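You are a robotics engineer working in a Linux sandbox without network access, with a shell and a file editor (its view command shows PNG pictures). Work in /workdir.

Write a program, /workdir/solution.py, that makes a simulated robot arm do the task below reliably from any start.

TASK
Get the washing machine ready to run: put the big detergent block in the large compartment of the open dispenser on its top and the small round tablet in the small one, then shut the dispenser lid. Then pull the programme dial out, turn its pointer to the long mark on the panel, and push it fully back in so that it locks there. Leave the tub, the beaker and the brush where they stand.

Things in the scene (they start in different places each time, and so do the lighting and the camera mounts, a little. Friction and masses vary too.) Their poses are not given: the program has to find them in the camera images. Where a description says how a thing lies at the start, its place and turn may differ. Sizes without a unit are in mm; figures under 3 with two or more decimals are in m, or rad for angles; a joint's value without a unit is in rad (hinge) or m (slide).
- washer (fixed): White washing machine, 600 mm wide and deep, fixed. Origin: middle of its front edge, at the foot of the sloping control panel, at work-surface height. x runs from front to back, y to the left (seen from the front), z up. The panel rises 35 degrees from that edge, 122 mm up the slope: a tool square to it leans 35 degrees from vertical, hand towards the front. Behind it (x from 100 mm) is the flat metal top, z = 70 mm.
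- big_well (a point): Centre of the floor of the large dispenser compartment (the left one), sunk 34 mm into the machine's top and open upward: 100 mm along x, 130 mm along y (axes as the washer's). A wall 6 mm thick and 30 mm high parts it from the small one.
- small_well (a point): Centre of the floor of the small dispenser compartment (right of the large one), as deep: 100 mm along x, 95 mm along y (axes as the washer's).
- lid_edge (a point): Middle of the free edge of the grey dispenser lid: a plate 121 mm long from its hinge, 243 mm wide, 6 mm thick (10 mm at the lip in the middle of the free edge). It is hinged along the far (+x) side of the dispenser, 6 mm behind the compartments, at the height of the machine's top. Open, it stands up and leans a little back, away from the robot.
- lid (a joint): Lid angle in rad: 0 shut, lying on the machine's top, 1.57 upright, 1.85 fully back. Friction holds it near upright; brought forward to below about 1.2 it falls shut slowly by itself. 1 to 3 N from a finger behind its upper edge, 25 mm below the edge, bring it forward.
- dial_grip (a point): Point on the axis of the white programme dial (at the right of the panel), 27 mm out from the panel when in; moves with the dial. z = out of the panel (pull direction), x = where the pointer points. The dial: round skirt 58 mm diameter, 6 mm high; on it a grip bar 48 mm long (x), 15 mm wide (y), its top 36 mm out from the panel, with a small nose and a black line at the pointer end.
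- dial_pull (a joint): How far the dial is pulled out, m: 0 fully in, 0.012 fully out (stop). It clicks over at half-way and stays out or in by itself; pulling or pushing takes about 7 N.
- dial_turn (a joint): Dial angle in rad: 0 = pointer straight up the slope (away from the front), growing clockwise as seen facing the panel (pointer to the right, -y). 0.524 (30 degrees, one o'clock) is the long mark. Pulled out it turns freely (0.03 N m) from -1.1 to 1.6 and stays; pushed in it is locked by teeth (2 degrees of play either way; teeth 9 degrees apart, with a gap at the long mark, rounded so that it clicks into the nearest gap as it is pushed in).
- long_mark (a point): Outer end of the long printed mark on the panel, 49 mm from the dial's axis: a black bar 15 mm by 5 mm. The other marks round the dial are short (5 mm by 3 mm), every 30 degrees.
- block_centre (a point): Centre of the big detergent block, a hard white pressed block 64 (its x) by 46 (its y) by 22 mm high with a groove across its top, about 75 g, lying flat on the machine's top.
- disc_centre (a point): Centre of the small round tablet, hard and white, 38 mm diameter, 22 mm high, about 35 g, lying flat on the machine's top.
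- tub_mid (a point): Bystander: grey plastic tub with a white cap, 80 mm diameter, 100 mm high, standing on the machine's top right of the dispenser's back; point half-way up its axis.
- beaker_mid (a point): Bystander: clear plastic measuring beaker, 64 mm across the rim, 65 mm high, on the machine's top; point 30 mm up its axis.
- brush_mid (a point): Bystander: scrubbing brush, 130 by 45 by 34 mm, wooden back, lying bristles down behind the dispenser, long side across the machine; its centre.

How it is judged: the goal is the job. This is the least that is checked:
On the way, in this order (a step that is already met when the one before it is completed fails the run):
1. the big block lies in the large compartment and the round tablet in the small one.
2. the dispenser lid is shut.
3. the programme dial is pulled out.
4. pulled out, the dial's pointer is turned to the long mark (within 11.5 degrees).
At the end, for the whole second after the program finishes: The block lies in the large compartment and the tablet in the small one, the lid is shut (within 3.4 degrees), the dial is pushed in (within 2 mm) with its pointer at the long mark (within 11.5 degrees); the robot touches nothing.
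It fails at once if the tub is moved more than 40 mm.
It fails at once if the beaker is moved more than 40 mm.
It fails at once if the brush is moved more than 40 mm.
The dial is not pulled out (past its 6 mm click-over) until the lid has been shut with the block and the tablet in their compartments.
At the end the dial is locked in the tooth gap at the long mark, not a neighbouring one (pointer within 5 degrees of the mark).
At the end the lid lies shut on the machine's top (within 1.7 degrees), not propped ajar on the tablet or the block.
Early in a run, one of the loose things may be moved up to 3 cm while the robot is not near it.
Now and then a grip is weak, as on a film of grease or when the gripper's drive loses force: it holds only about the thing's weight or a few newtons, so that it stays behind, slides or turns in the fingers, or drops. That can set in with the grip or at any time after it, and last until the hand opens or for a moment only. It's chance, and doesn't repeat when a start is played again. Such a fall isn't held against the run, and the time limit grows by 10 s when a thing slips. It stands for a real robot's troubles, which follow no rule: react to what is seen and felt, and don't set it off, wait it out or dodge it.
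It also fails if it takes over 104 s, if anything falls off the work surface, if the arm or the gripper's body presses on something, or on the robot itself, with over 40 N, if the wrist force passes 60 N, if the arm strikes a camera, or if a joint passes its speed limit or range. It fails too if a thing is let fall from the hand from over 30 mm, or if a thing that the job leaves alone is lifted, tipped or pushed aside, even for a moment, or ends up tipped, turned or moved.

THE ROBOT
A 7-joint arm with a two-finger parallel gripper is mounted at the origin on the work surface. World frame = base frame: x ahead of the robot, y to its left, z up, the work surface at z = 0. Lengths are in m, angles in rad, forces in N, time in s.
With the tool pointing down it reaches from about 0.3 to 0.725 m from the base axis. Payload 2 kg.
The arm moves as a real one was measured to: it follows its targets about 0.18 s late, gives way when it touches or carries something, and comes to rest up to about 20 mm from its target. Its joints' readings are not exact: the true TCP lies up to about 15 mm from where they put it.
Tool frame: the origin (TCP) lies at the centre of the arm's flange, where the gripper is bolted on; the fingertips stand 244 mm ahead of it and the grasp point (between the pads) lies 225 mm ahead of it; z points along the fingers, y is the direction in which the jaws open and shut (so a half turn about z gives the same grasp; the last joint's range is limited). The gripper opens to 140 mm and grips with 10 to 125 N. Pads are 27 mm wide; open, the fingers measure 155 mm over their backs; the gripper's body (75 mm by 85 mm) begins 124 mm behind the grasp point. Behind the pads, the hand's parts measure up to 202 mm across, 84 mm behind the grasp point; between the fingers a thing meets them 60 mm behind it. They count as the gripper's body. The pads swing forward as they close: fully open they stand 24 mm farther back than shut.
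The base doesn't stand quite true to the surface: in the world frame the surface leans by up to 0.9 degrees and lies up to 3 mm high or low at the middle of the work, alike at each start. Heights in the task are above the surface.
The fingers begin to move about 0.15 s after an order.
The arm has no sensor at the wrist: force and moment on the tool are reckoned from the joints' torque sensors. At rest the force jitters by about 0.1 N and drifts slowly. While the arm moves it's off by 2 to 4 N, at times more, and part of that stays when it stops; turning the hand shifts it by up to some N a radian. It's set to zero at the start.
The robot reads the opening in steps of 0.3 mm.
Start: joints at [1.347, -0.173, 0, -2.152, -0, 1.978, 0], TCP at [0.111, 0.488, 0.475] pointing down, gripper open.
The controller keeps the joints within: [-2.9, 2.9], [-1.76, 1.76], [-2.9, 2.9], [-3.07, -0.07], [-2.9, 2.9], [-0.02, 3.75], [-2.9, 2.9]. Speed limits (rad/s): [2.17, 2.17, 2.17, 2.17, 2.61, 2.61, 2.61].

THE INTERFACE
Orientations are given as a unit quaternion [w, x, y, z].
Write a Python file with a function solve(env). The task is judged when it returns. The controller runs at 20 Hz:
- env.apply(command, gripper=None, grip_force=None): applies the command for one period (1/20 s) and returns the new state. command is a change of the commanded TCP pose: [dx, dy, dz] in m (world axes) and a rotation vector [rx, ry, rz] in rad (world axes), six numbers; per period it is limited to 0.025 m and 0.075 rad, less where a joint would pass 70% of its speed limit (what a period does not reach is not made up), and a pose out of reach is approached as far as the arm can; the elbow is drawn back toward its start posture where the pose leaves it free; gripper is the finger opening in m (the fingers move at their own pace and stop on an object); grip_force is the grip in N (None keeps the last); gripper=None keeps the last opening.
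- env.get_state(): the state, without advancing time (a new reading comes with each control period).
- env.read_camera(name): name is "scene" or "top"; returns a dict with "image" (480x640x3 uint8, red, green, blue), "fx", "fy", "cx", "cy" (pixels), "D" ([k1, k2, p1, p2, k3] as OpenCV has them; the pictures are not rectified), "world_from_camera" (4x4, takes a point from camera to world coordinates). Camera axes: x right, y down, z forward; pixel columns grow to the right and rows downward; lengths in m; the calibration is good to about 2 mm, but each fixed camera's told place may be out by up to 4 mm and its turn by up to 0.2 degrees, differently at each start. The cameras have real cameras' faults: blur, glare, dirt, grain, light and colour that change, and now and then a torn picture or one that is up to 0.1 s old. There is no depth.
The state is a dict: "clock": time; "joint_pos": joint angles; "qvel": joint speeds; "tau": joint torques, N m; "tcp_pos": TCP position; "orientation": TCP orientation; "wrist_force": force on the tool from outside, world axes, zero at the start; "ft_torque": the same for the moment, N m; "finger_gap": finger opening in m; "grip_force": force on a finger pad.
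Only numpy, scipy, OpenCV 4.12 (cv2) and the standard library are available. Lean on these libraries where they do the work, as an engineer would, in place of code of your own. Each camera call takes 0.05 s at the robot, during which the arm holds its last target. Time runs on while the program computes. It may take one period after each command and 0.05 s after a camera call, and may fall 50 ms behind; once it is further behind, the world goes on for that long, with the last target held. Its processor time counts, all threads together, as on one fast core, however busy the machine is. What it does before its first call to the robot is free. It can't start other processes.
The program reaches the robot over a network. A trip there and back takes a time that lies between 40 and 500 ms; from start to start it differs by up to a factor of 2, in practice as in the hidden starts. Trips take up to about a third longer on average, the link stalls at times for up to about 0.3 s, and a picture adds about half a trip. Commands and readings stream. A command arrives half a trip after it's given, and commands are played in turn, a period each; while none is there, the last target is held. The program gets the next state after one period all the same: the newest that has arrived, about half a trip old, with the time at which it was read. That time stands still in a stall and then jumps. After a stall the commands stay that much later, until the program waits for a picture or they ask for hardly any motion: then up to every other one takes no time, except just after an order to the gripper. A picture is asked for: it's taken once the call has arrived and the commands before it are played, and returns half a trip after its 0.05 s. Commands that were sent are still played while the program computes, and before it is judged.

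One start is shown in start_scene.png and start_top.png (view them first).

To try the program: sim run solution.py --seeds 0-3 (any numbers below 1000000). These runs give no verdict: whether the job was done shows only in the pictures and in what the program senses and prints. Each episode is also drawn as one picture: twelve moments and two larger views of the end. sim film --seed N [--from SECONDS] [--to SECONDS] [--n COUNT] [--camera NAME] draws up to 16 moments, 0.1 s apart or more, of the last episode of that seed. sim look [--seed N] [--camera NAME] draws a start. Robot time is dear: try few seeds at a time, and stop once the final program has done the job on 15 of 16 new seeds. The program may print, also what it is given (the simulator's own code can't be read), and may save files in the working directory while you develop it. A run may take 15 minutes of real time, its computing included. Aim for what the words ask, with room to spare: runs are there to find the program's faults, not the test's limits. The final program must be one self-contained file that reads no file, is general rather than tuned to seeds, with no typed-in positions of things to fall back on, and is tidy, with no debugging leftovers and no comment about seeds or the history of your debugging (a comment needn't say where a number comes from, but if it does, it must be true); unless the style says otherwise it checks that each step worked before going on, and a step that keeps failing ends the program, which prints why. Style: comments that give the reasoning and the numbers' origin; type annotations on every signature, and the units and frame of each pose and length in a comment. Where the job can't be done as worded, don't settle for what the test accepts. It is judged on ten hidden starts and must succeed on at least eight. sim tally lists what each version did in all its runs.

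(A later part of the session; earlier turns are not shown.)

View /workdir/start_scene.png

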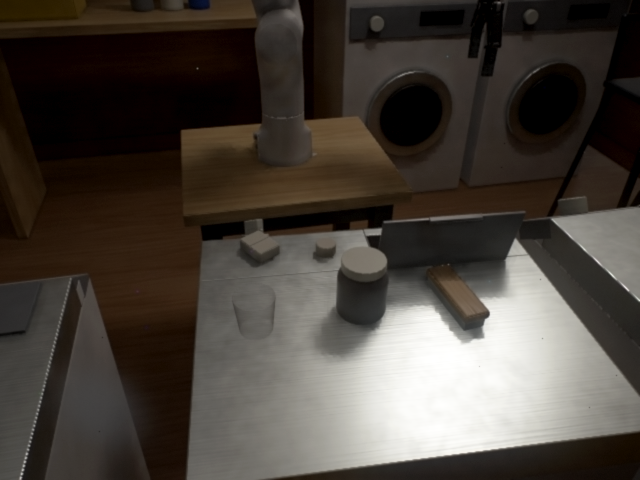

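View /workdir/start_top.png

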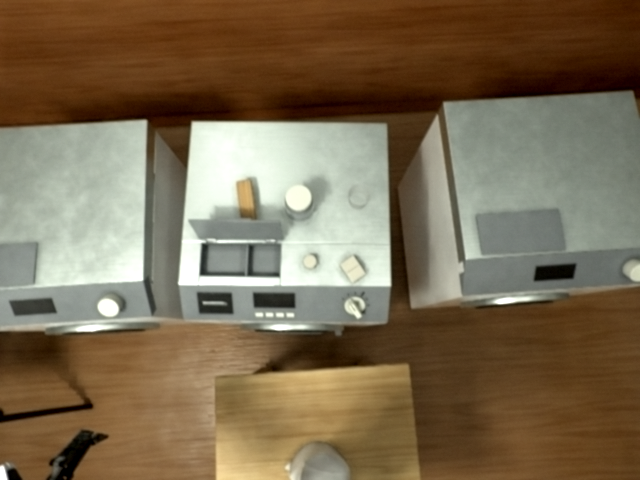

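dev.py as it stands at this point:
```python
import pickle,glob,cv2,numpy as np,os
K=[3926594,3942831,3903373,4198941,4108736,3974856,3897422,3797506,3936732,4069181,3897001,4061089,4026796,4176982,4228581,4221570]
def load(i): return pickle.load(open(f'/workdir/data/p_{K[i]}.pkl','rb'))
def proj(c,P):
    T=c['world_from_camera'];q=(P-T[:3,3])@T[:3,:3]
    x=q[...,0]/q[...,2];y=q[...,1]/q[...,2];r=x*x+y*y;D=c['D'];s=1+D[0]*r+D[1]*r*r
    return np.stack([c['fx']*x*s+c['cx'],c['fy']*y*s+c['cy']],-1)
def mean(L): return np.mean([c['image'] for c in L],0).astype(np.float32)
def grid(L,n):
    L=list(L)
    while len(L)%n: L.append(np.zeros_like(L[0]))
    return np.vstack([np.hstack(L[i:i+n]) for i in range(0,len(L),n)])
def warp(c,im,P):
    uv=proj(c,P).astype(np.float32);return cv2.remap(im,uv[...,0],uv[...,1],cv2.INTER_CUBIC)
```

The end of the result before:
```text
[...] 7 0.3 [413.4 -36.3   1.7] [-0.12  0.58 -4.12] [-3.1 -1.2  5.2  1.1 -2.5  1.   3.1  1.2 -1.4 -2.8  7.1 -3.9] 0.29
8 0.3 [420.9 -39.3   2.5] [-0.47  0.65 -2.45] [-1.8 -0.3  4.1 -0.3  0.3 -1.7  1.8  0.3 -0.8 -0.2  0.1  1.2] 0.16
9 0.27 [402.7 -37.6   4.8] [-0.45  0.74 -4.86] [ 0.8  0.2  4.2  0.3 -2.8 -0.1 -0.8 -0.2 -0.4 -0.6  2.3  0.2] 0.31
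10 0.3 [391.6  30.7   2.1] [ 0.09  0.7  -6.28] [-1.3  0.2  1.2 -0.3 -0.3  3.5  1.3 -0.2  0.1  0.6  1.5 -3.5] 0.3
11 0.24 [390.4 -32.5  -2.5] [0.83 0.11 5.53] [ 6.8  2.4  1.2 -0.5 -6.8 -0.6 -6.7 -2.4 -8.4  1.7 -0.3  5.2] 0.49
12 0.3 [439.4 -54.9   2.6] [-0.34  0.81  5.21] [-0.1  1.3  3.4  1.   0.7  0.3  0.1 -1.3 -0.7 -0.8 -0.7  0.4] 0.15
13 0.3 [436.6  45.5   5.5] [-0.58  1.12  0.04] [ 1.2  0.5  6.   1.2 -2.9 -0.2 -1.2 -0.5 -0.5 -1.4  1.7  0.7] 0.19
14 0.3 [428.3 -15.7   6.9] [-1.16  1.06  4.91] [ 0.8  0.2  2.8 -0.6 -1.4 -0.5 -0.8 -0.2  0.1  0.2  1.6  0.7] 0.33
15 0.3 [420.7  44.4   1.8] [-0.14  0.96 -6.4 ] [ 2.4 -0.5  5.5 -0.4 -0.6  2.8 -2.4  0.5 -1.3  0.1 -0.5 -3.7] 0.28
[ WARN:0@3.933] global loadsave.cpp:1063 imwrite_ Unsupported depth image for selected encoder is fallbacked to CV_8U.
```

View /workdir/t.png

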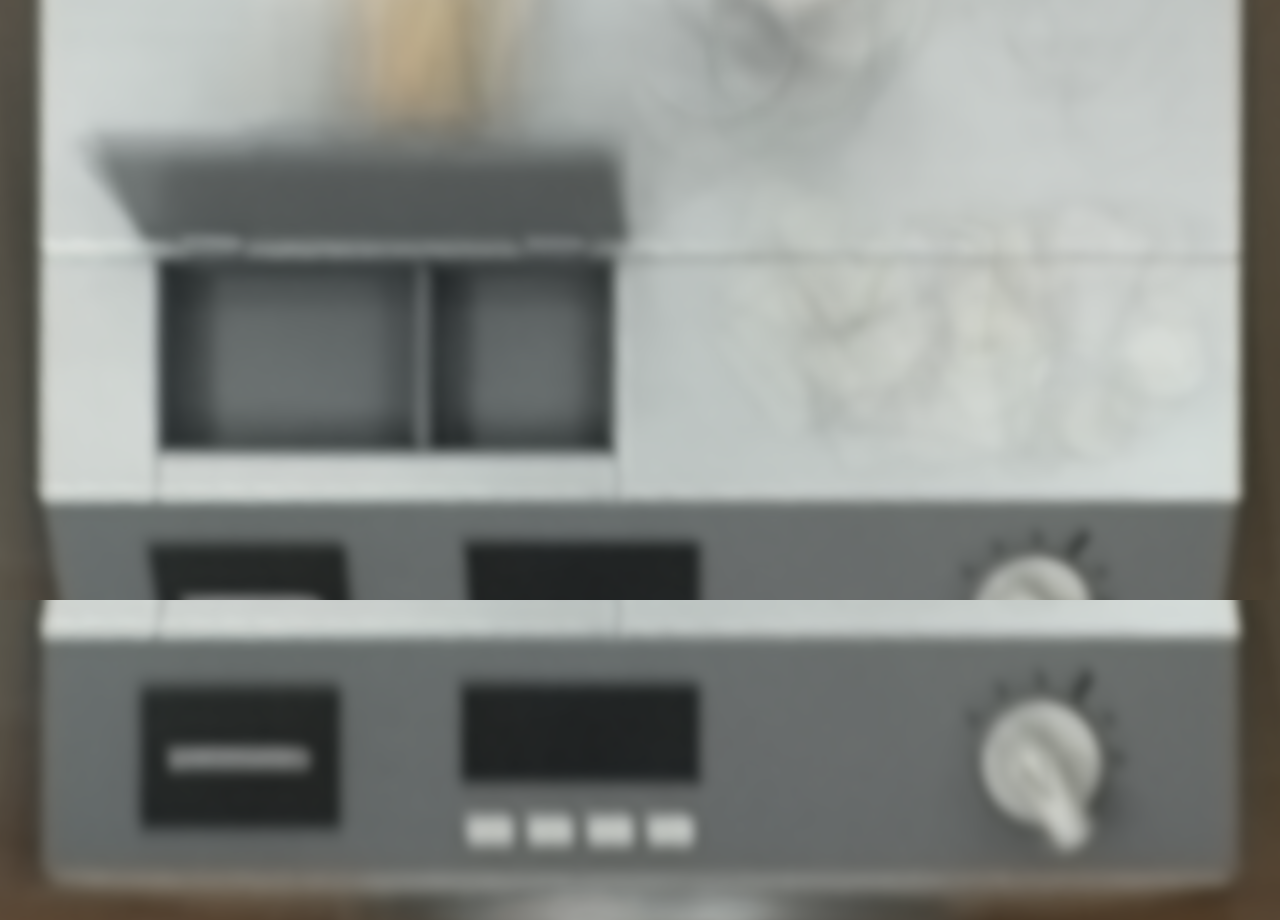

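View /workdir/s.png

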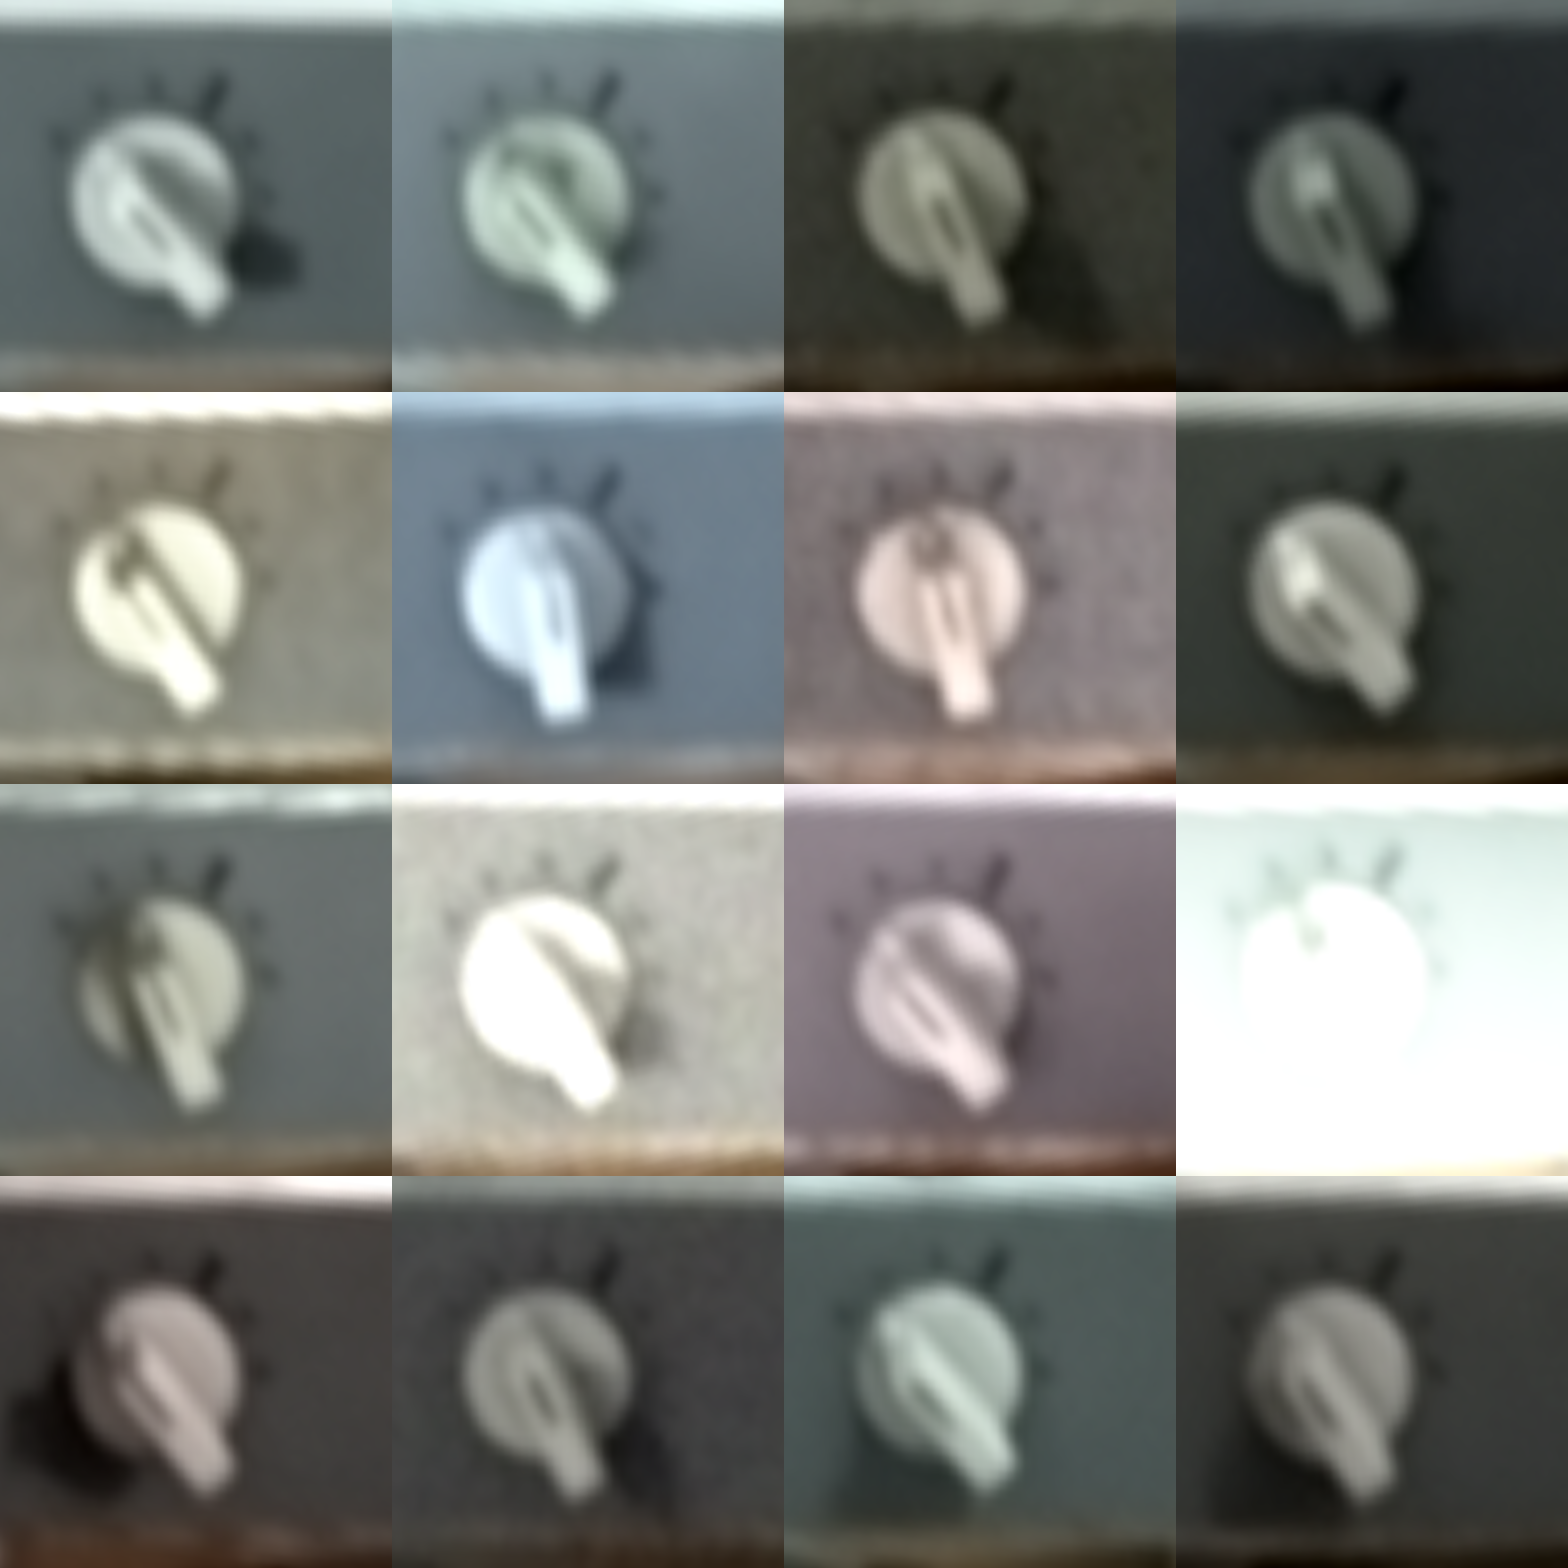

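```bash
cd /workdir; cat > probe2.py <<'E'
import numpy as np, pickle
from scipy.spatial.transform import Rotation as R
def solve(env):
    s=env.get_state();log=[];pics=[]
    rot=lambda s:R.from_quat(s['orientation'],scalar_first=True)
    cp=np.array([.111,.488,.475]);cr=R.from_euler('z',1.347)*R.from_euler('x',np.pi)
    L=np.array([0,0,.244])
    def step(tip,r,g=None):
        nonlocal cp,cr,s
        p=tip-r.apply(L)
        s=env.apply(np.r_[p-cp,(r*cr.inv()).as_rotvec()],g);cp,cr=p,r
        log.append((tip,r.as_quat(),s))
    def move(tip,r,T,g=None,hold=14):
        t0=cp+cr.apply(L);r0=cr;w=(r*r0.inv()).as_rotvec();n=int(T*20);tip=np.array(tip)
        for i in range(1,n+1):
            u=.5-.5*np.cos(np.pi*i/n);step(t0+u*(tip-t0),R.from_rotvec(u*w)*r0,g)
        for i in range(hold): step(tip,r)
        print(round(s['clock'],2),tip,((s['tcp_pos']+rot(s).apply(L)-tip)*1e3).round(1),np.degrees((rot(s)*r.inv()).as_rotvec()).round(2),s['wrist_force'].round(1),s['finger_gap'])
    def snap():
        a=env.read_camera('top');b=env.read_camera('scene');pics.append((env.get_state(),a,b))
    D=lambda yaw=0,tilt=0,spin=0:R.from_euler('z',yaw)*R.from_euler('y',-tilt)*R.from_euler('x',np.pi)*R.from_euler('z',spin)
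    snap()
    move([.5,.2,.26],D(),2.2,.08);snap()
    move([.58,-.09,.15],D(0,.6),1.8);snap()
    move([.58,-.09,.15],D(0,.3),.8);snap()
    move([.58,-.09,.13],D(0,0),.8);snap()
    move([.58,-.09,.11],D(0,0),.5,0.0);snap()
    f0=s['wrist_force'][2];z=.11
    while s['wrist_force'][2]-f0<14 and z>.02:
        z-=.001;step(np.array([.58,-.09,z]),D())
    move([.58,-.09,z],D(),.1);snap()
    move([.58,-.09,.15],D(),.8,.05)
    move([.43,-.21,.12],D(0,.61,-.5),1.5);snap()
    move([.43,-.21,.12],D(0,.61,.5),1.5);snap()
    k=int(abs(pics[0][1]['world_from_camera'][0,3])*1e7)
    pickle.dump((log,pics),open(f'/workdir/data/q_{k}.pkl','wb'))
E
sim run probe2.py --seeds 0; cat > v4.py <<'E'
from dev import *
from scipy.spatial.transform import Rotation as R
np.set_printoptions(suppress=True,linewidth=200)
log,pics=pickle.load(open(f'data/q_{K[0]}.pkl','rb'))
L=[]
for s,a,b in pics:
    r=R.from_quat(s['orientation'],scalar_first=True);g=s['finger_gap']/2
    P=s['tcp_pos']+r.apply([[x,y,z] for x in(-.0135,.0135) for y in(-g,g) for z in(.244,.18)])
    for c in(a,b):
        u=proj(c,P);m=u.mean(0)-[0,20]
        im=cv2.resize(cv2.getRectSubPix(c['image'],(128,128),tuple(m.round()+.5))[...,::-1],None,fx=3,fy=3,interpolation=cv2.INTER_CUBIC)
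        im=(255*(im/255.)**.6).astype(np.uint8)
        for q in u: cv2.circle(im,tuple(((q-m.round()-.5+64)*3).astype(int)),2,(0,0,255),-1)
        L.append(im)
cv2.imwrite('t.png',grid(L,6))
for t,q,s in log[215:330:2]:
    r=R.from_quat(s['orientation'],scalar_first=True)
    print(round(s['clock'],2),(t*1e3).round(1),((s['tcp_pos']+r.apply([0,0,.244]))*1e3).round(1),s['wrist_force'].round(1),round(s['finger_gap'],4))
E
python3 v4.py
```

View /workdir/t.png

```text
seed 0: ran (25.04 s)
  peaks (forces smoothed over 0.04 s; joint_speed as a share of its limit): {'wrist_N': 23.34, 'joint_speed': 0.64}
  printed:
    3.28 [0.5  0.2  0.26] [ 0.1 -3.3 -7.1] [-0.31 -0.79  1.34] [ 3.4 -3.9 -0.1] 0.080073
    6.28 [ 0.58 -0.09  0.15] [-4.3 -0.5 -3.7] [ 0.48  0.87 -0.59] [ 3.1 -3.8  1. ] 0.080073
    8.24 [ 0.58 -0.09  0.15] [-3.   2.5 -5. ] [ 0.14 -0.64  0.87] [ 2.5 -3.9  1.5] 0.080073
    10.27 [ 0.58 -0.09  0.13] [-1.3  2.9 -7. ] [ 0.51 -0.66  0.94] [ 3.1 -4.5 -0.6] 0.080073
    11.97 [ 0.58 -0.09  0.11] [-4.9  4.8 -4.3] [1.   0.61 0.81] [ 3.7 -3.7 -0.6] 0.0
    16.26 [ 0.58  -0.09   0.049] [-2.2  3.9 23.8] [0.94 0.52 0.68] [-2.7 -3.3 17.8] -0.0
    18.27 [ 0.58 -0.09  0.15] [ 2.3  5.2 -5. ] [ 0.87 -0.69  0.52] [ 4.  -3.8 -0.1] 0.049941
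    20.46 [ 0.43 -0.21  0.12] [-4.6 -2.3 -8.2] [ 0.33  1.81 -0.67] [ 2.9 -2.5  0.9] 0.049941
    23.22 [ 0.43 -0.21  0.12] [-5.9  2.4 -3. ] [-1.03 -0.18  1.  ] [ 1.7 -6.6  2. ] 0.049941
seed 0 drawn, picture: /workdir/pics/film_17_0.png
1 run
13.65 [580. -90.  86.] [577.7 -85.8  90.8] [ 2.6 -5.3 -1.5] 0.0
13.75 [580. -90.  84.] [577.7 -85.8  88.9] [ 4.6 -3.8 -0.9] 0.0
13.81 [580. -90.  82.] [577.7 -85.8  87.8] [ 3.2 -3.5  0.1] 0.0
13.94 [580. -90.  80.] [577.7 -85.8  85.1] [ 0.9 -3.4 -0.6] 0.0
14.04 [580. -90.  78.] [577.7 -85.8  83.1] [ 2.7 -2.9 -0.4] 0.0
14.14 [580. -90.  76.] [577.7 -85.9  81.1] [ 2.8 -2.9 -0.6] 0.0
14.25 [580. -90.  74.] [577.7 -85.9  78.9] [ 2.9 -3.3 -0. ] 0.0
14.35 [580. -90.  72.] [577.7 -85.9  76.9] [ 3.3 -3.6 -0.8] 0.0
14.44 [580. -90.  70.] [577.7 -85.9  75.1] [ 3.3 -4.5 -0.8] 0.0
14.53 [580. -90.  68.] [577.7 -85.9  73.3] [ 0.6 -4.4  9.4] -0.0
14.62 [580. -90.  66.] [577.8 -86.   73.3] [ 1.3 -4.5  2.6] -0.0
14.74 [580. -90.  64.] [577.8 -86.   73.3] [ 1.4 -3.8  2.8] -0.0
14.84 [580. -90.  62.] [577.8 -86.   73.2] [ 1.1 -3.8  4.7] -0.0
14.94 [580. -90.  60.] [577.8 -86.1  73.2] [ 0.9 -3.8  6.1] -0.0
15.03 [580. -90.  58.] [577.8 -86.1  73.1] [ 0.4 -3.7  7.3] -0.0
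15.15 [580. -90.  56.] [577.8 -86.1  73.1] [-0.5 -3.7  9.1] -0.0
15.25 [580. -90.  54.] [577.8 -86.1  73.1] [-0.8 -3.8 10.8] -0.0
15.35 [580. -90.  52.] [577.8 -86.1  73. ] [-1.2 -3.9 12.1] -0.0
15.44 [580. -90.  50.] [577.8 -86.1  73. ] [-1.8 -3.8 13.3] -0.0
15.53 [580. -90.  49.] [577.8 -86.1  72.9] [-2.2 -3.9 14.4] -0.0
15.64 [580. -90.  49.] [577.8 -86.1  72.9] [-2.2 -3.8 15.9] -0.0
15.74 [580. -90.  49.] [577.8 -86.1  72.9] [-2.4 -3.6 17.2] -0.0
15.83 [580. -90.  49.] [577.8 -86.1  72.9] [-2.6 -3.5 17.3] -0.0
15.92 [580. -90.  49.] [577.8 -86.1  72.9] [-2.6 -3.4 17.4] -0.0
16.04 [580. -90.  49.] [577.8 -86.1  72.8] [-2.7 -3.4 17.7] -0.0
16.14 [580. -90.  49.] [577.8 -86.1  72.8] [-2.7 -3.3 17.8] -0.0
16.22 [580. -90.  49.] [577.8 -86.1  72.8] [-2.7 -3.3 17.8] -0.0
16.83 [580. -90.  50.] [577.8 -86.1  72.8] [-2.8 -3.2 17.7] -0.0
16.93 [580.  -90.   57.5] [577.8 -86.1  72.8] [-2.7 -3.3 17.7] -0.0
17.02 [580.  -90.   71.4] [577.8 -86.1  72.9] [-2.6 -3.3 17.3] -0.0
17.12 [580.  -90.   89.6] [578.  -79.2  73.4] [-0.4  2.1 10.6] 0.0159
17.23 [580.  -90.  109.4] [578.9 -70.6  73.3] [ 3.  -1.8 -0.1] 0.0432
17.33 [580.  -90.  127.6] [578.7 -75.4  73.7] [ 3.1 -3.9 -2.2] 0.0499
17.43 [580.  -90.  141.5] [580.4 -81.7  79.2] [ 2.4 -4.7 -2. ] 0.0499
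17.53 [580. -90. 149.] [581.9 -84.9  92.1] [ 2.5 -4.6 -2.8] 0.0499
17.63 [580. -90. 150.] [582.8 -85.2 110.1] [ 3.1 -3.4 -1.7] 0.0499
17.71 [580. -90. 150.] [583.2 -85.  123.9] [ 3.3 -2.9  0.5] 0.0499
17.82 [580. -90. 150.] [583.3 -84.7 139.7] [ 2.4 -2.9  1.1] 0.0499
17.92 [580. -90. 150.] [583.  -84.6 144.8] [ 3.3 -3.4  0.1] 0.0499
18.03 [580. -90. 150.] [582.6 -84.7 145.1] [ 4.4 -4.1  0.5] 0.0499
18.12 [580. -90. 150.] [582.4 -84.8 145.1] [ 4.4 -3.6  0.4] 0.0499
18.23 [580. -90. 150.] [582.3 -84.8 145. ] [ 4.  -3.9 -0.1] 0.0499
18.32 [579.6 -90.3 149.9] [582.3 -84.8 145. ] [ 4.1 -4.2 -0.3] 0.0499
18.38 [576.3 -92.9 149.3] [582.3 -84.8 145. ] [ 4.  -4.3 -0.1] 0.0499
18.52 [570. -98. 148.] [582.3 -84.8 145. ] [ 4.2 -4.4  0.4] 0.0499
18.62 [ 560.7 -105.4  146.1] [582.3 -84.9 145. ] [ 3.8 -3.9 -0.3] 0.0499
18.71 [ 549.1 -114.7  143.8] [582.2 -85.4 145. ] [ 3.3 -4.  -0.2] 0.0499
18.82 [ 535.5 -125.6  141.1] [580.8 -87.7 143.5] [ 3.4 -3.4 -0.7] 0.0499
18.93 [ 520.6 -137.5  138.1] [578.9 -93.9 140.1] [ 4.3 -2.8 -0.7] 0.0499
19.02 [ 505. -150.  135.] [ 575.2 -100.9  137.4] [ 4.9 -3.8 -0.3] 0.0499
19.13 [ 489.4 -162.5  131.9] [ 565.1 -115.   134.4] [ 4.6 -3.1 -1.3] 0.0499
19.2 [ 474.5 -174.4  128.9] [ 556.8 -125.   133.1] [ 4.7 -2.2  1.2] 0.0499
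19.29 [ 460.9 -185.3  126.2] [ 543.  -139.6  131.3] [ 2.6 -2.4  0. ] 0.0499
19.43 [ 449.3 -194.6  123.9] [ 518.5 -159.6  127.6] [ 3.1 -1.6  0.6] 0.0499
19.52 [ 440. -202.  122.] [ 502.5 -172.4  125. ] [ 3.6 -2.2  2.1] 0.0499
19.62 [ 433.7 -207.1  120.7] [ 481.6 -189.1  121.6] [ 1.6 -2.6  1.6] 0.0499
19.73 [ 430.4 -209.7  120.1] [ 463.9 -202.   118.7] [ 2.  -2.1  2.3] 0.0499
19.82 [ 430. -210.  120.] [ 448.9 -211.4  115.9] [ 1.6 -2.8  0.1] 0.0499
```

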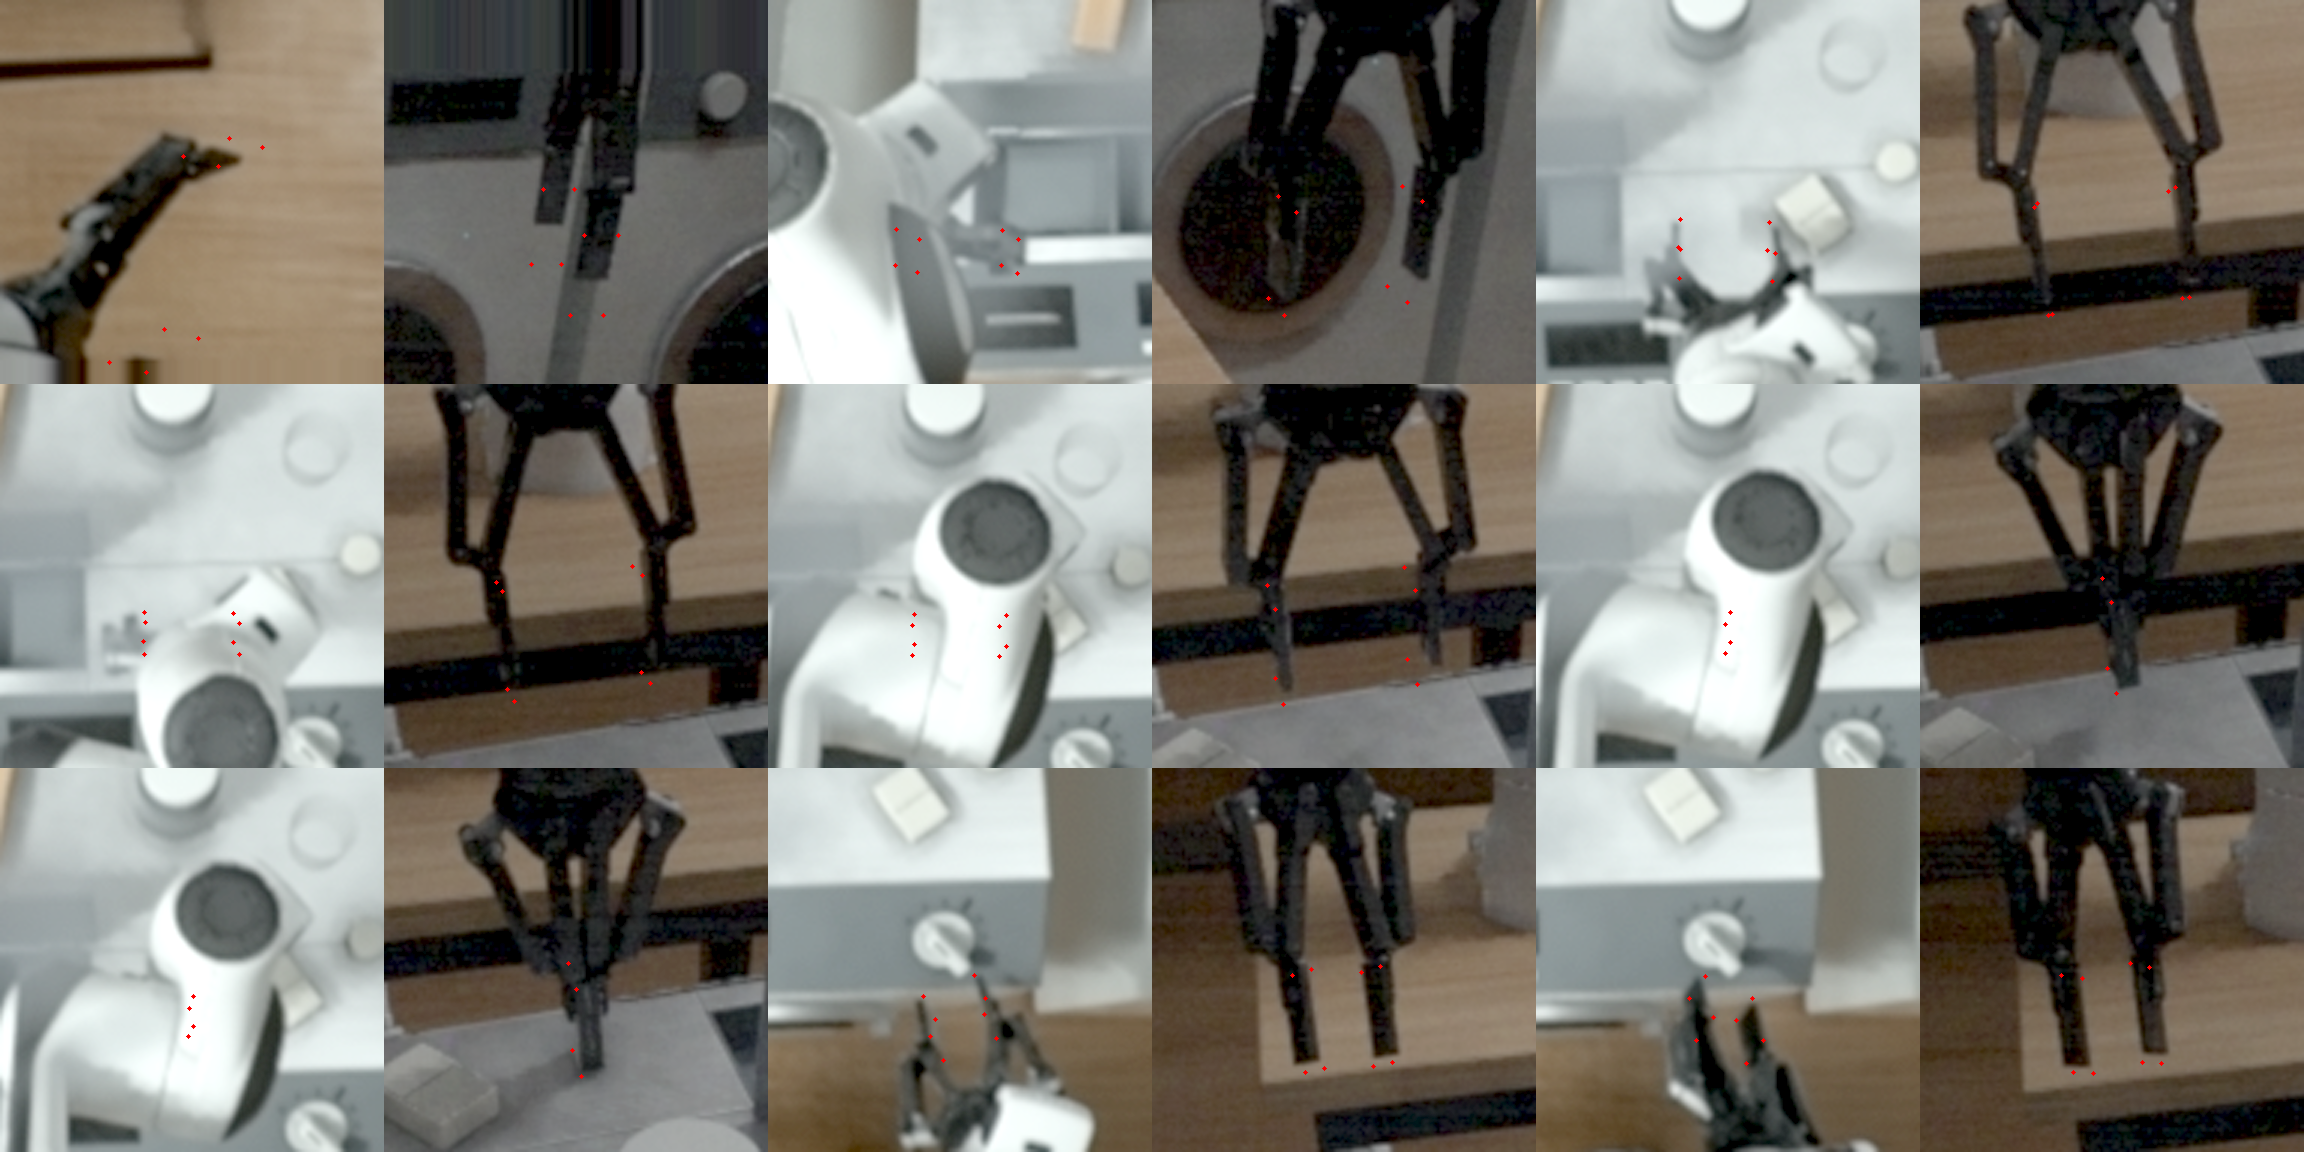

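```bash
cd /workdir; cat > v5.py <<'E'
from dev import *
from scipy.spatial.transform import Rotation as R
np.set_printoptions(suppress=True,linewidth=200,precision=3)
log,pics=pickle.load(open(f'data/q_{K[0]}.pkl','rb'))
L=[]
for k in(2,3,5):
    s,a,b=pics[k]
    r=R.from_quat(s['orientation'],scalar_first=True)
    Z,Y=np.meshgrid(np.arange(0,.26,.0003333),np.arange(.1,-.1,-.0003333),indexing='ij')
    im=warp(b,b['image'],s['tcp_pos']+np.stack([0*Z,Y,Z],-1)@r.as_matrix().T)[...,::-1]
    im=(255*(im/255.)**.5).astype(np.uint8).copy()
    for u in range(0,601,60):
        for v in range(0,780,60): cv2.circle(im,(u,v),1,(0,255,255),-1)
    L.append(im)
cv2.imwrite('t.png',grid(L,3))
DH=[(0,.333,0),(0,0,-1),(0,.316,1),(.0825,0,1),(-.0825,.384,-1),(0,0,1),(.088,.107,1)]
def fk(q):
    T=np.eye(4);F=[]
    for (a,d,al),t in zip(DH,q):
        A=np.eye(4);A[:3,:3]=R.from_euler('XZ',[al*np.pi/2,t]).as_matrix();A[:3,3]=[a,0,0]+d*A[:3,2];T=T@A;F.append(T)
    F=np.array(F);return T,np.vstack([np.cross(F[:,:3,2],T[:3,3]-F[:,:3,3]).T,F[:,:3,2].T])
for s,_,_ in pics: T=fk(s['joint_pos'])[0];print(s['joint_pos'],T[:3,3]-s['tcp_pos'],(R.from_matrix(T[:3,:3]).inv()*R.from_quat(s['orientation'],scalar_first=True)).as_rotvec(),s['ft_torque'])
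q0=np.array([1.347,-.173,0,-2.152,0,1.978,0])
for x,y,a in[(.39,.03,-6.3),(.39,.07,-7),(.39,.07,7),(.39,-.07,-7),(.42,0,0)]:
  for lean in(0,.2):
   for out in(.012,.06):
    W=R.from_euler('z',a,degrees=True);P=W*R.from_euler('y',-.611);tip=np.array([x,y,0])+P.apply([.061,-.2,out])
    r=P*R.from_euler('y',lean)*R.from_euler('x',np.pi);p=tip-r.apply([0,0,.244]);q=pics[7][0]['joint_pos'].copy()
    for i in range(60):
        T,J=fk(q);e=np.r_[p-T[:3,3],(r*R.from_matrix(T[:3,:3]).inv()).as_rotvec()];q+=.3*np.linalg.pinv(J)@e
    print(x,y,a,lean,out,q)
E
python3 v5.py
```

View /workdir/t.png

View /workdir/pics/film_17_0.png

```text
[ 1.347 -0.168 -0.    -2.152 -0.     1.978 -0.   ] [-0. -0. -0.] [ 0.  0. -0.] [-0.078  0.007  0.017]
[ 0.642 -0.086 -0.253 -1.997 -0.034  1.925  0.38 ] [ 0. -0. -0.] [ 0. -0. -0.] [-0.64  -0.222 -0.151]
[ 0.435 -0.205 -0.622 -2.691  0.09   3.098 -0.291] [ 0.  0. -0.] [ 0. -0.  0.] [-0.264  0.797 -0.425]
[ 0.162 -0.086 -0.333 -2.401  0.059  2.625 -0.237] [ 0.  0. -0.] [0. 0. 0.] [-0.508  0.257 -0.376]
[ 0.031  0.172 -0.193 -2.027  0.059  2.204 -0.209] [ 0.  0. -0.] [0. 0. 0.] [-0.604 -0.326 -0.201]
[-0.033  0.201 -0.127 -2.027  0.051  2.212 -0.202] [-0.  0. -0.] [0. 0. 0.] [-0.665 -0.446 -0.224]
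[-0.116  0.252 -0.04  -2.047  0.033  2.286 -0.189] [-0.  0. -0.] [0. 0. 0.] [-0.369  1.738 -0.15 ]
[ 0.063 -0.485 -0.695 -2.95   0.325  3.039 -1.45 ] [ 0. -0. -0.] [0. 0. 0.] [-0.211  0.722 -0.318]
[-0.022 -0.482 -0.521 -2.95   0.724  3.033 -0.781] [ 0. -0. -0.] [ 0. -0.  0.] [-0.625  0.921 -0.893]
0.39 0.03 -6.3 0 0.012 [ 0.773 -0.507 -1.251 -3.078  0.564  3.554 -1.06 ]
0.39 0.03 -6.3 0 0.06 [ 0.078 -0.574 -0.562 -3.171  0.604  3.275 -1.009]
0.39 0.03 -6.3 0.2 0.012 [ 0.006 -0.246 -0.381 -2.947  0.576  3.11  -0.844]
0.39 0.03 -6.3 0.2 0.06 [-0.345 -0.483 -0.107 -3.028  0.392  2.921 -0.707]
0.39 0.07 -7 0 0.012 [ 0.835 -0.457 -1.176 -3.145  0.528  3.638 -0.861]
0.39 0.07 -7 0 0.06 [ 0.077 -0.603 -0.369 -3.243  0.649  3.318 -0.848]
0.39 0.07 -7 0.2 0.012 [-0.066 -0.279 -0.175 -3.008  0.595  3.14  -0.717]
0.39 0.07 -7 0.2 0.06 [-0.342 -0.558  0.04  -3.091  0.436  2.919 -0.588]
0.39 0.07 7 0 0.012 [ 0.98  -0.514 -1.353 -2.972  0.592  3.448 -1.221]
0.39 0.07 7 0 0.06 [ 0.365 -0.519 -0.773 -3.056  0.592  3.222 -1.161]
0.39 0.07 7 0.2 0.012 [ 0.338 -0.181 -0.599 -2.839  0.642  3.053 -1.025]
0.39 0.07 7 0.2 0.06 [-0.098 -0.377 -0.253 -2.923  0.402  2.907 -0.849]
0.39 -0.07 -7 0 0.012 [ 0.696 -0.508 -1.419 -2.892  0.61   3.349 -1.338]
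0.39 -0.07 -7 0 0.06 [ 0.135 -0.489 -0.914 -2.971  0.562  3.153 -1.256]
0.39 -0.07 -7 0.2 0.012 [ 0.231 -0.147 -0.845 -2.764  0.649  3.    -1.135]
0.39 -0.07 -7 0.2 0.06 [-0.268 -0.323 -0.447 -2.848  0.355  2.884 -0.925]
0.42 0 0 0 0.012 [ 0.981 -0.496 -1.474 -2.868  0.631  3.406 -1.273]
0.42 0 0 0 0.06 [ 0.405 -0.457 -0.938 -2.951  0.62   3.217 -1.21 ]
0.42 0 0 0.2 0.012 [ 0.411 -0.096 -0.807 -2.728  0.732  3.007 -1.117]
0.42 0 0 0.2 0.06 [-0.113 -0.282 -0.382 -2.824  0.395  2.908 -0.869]
```

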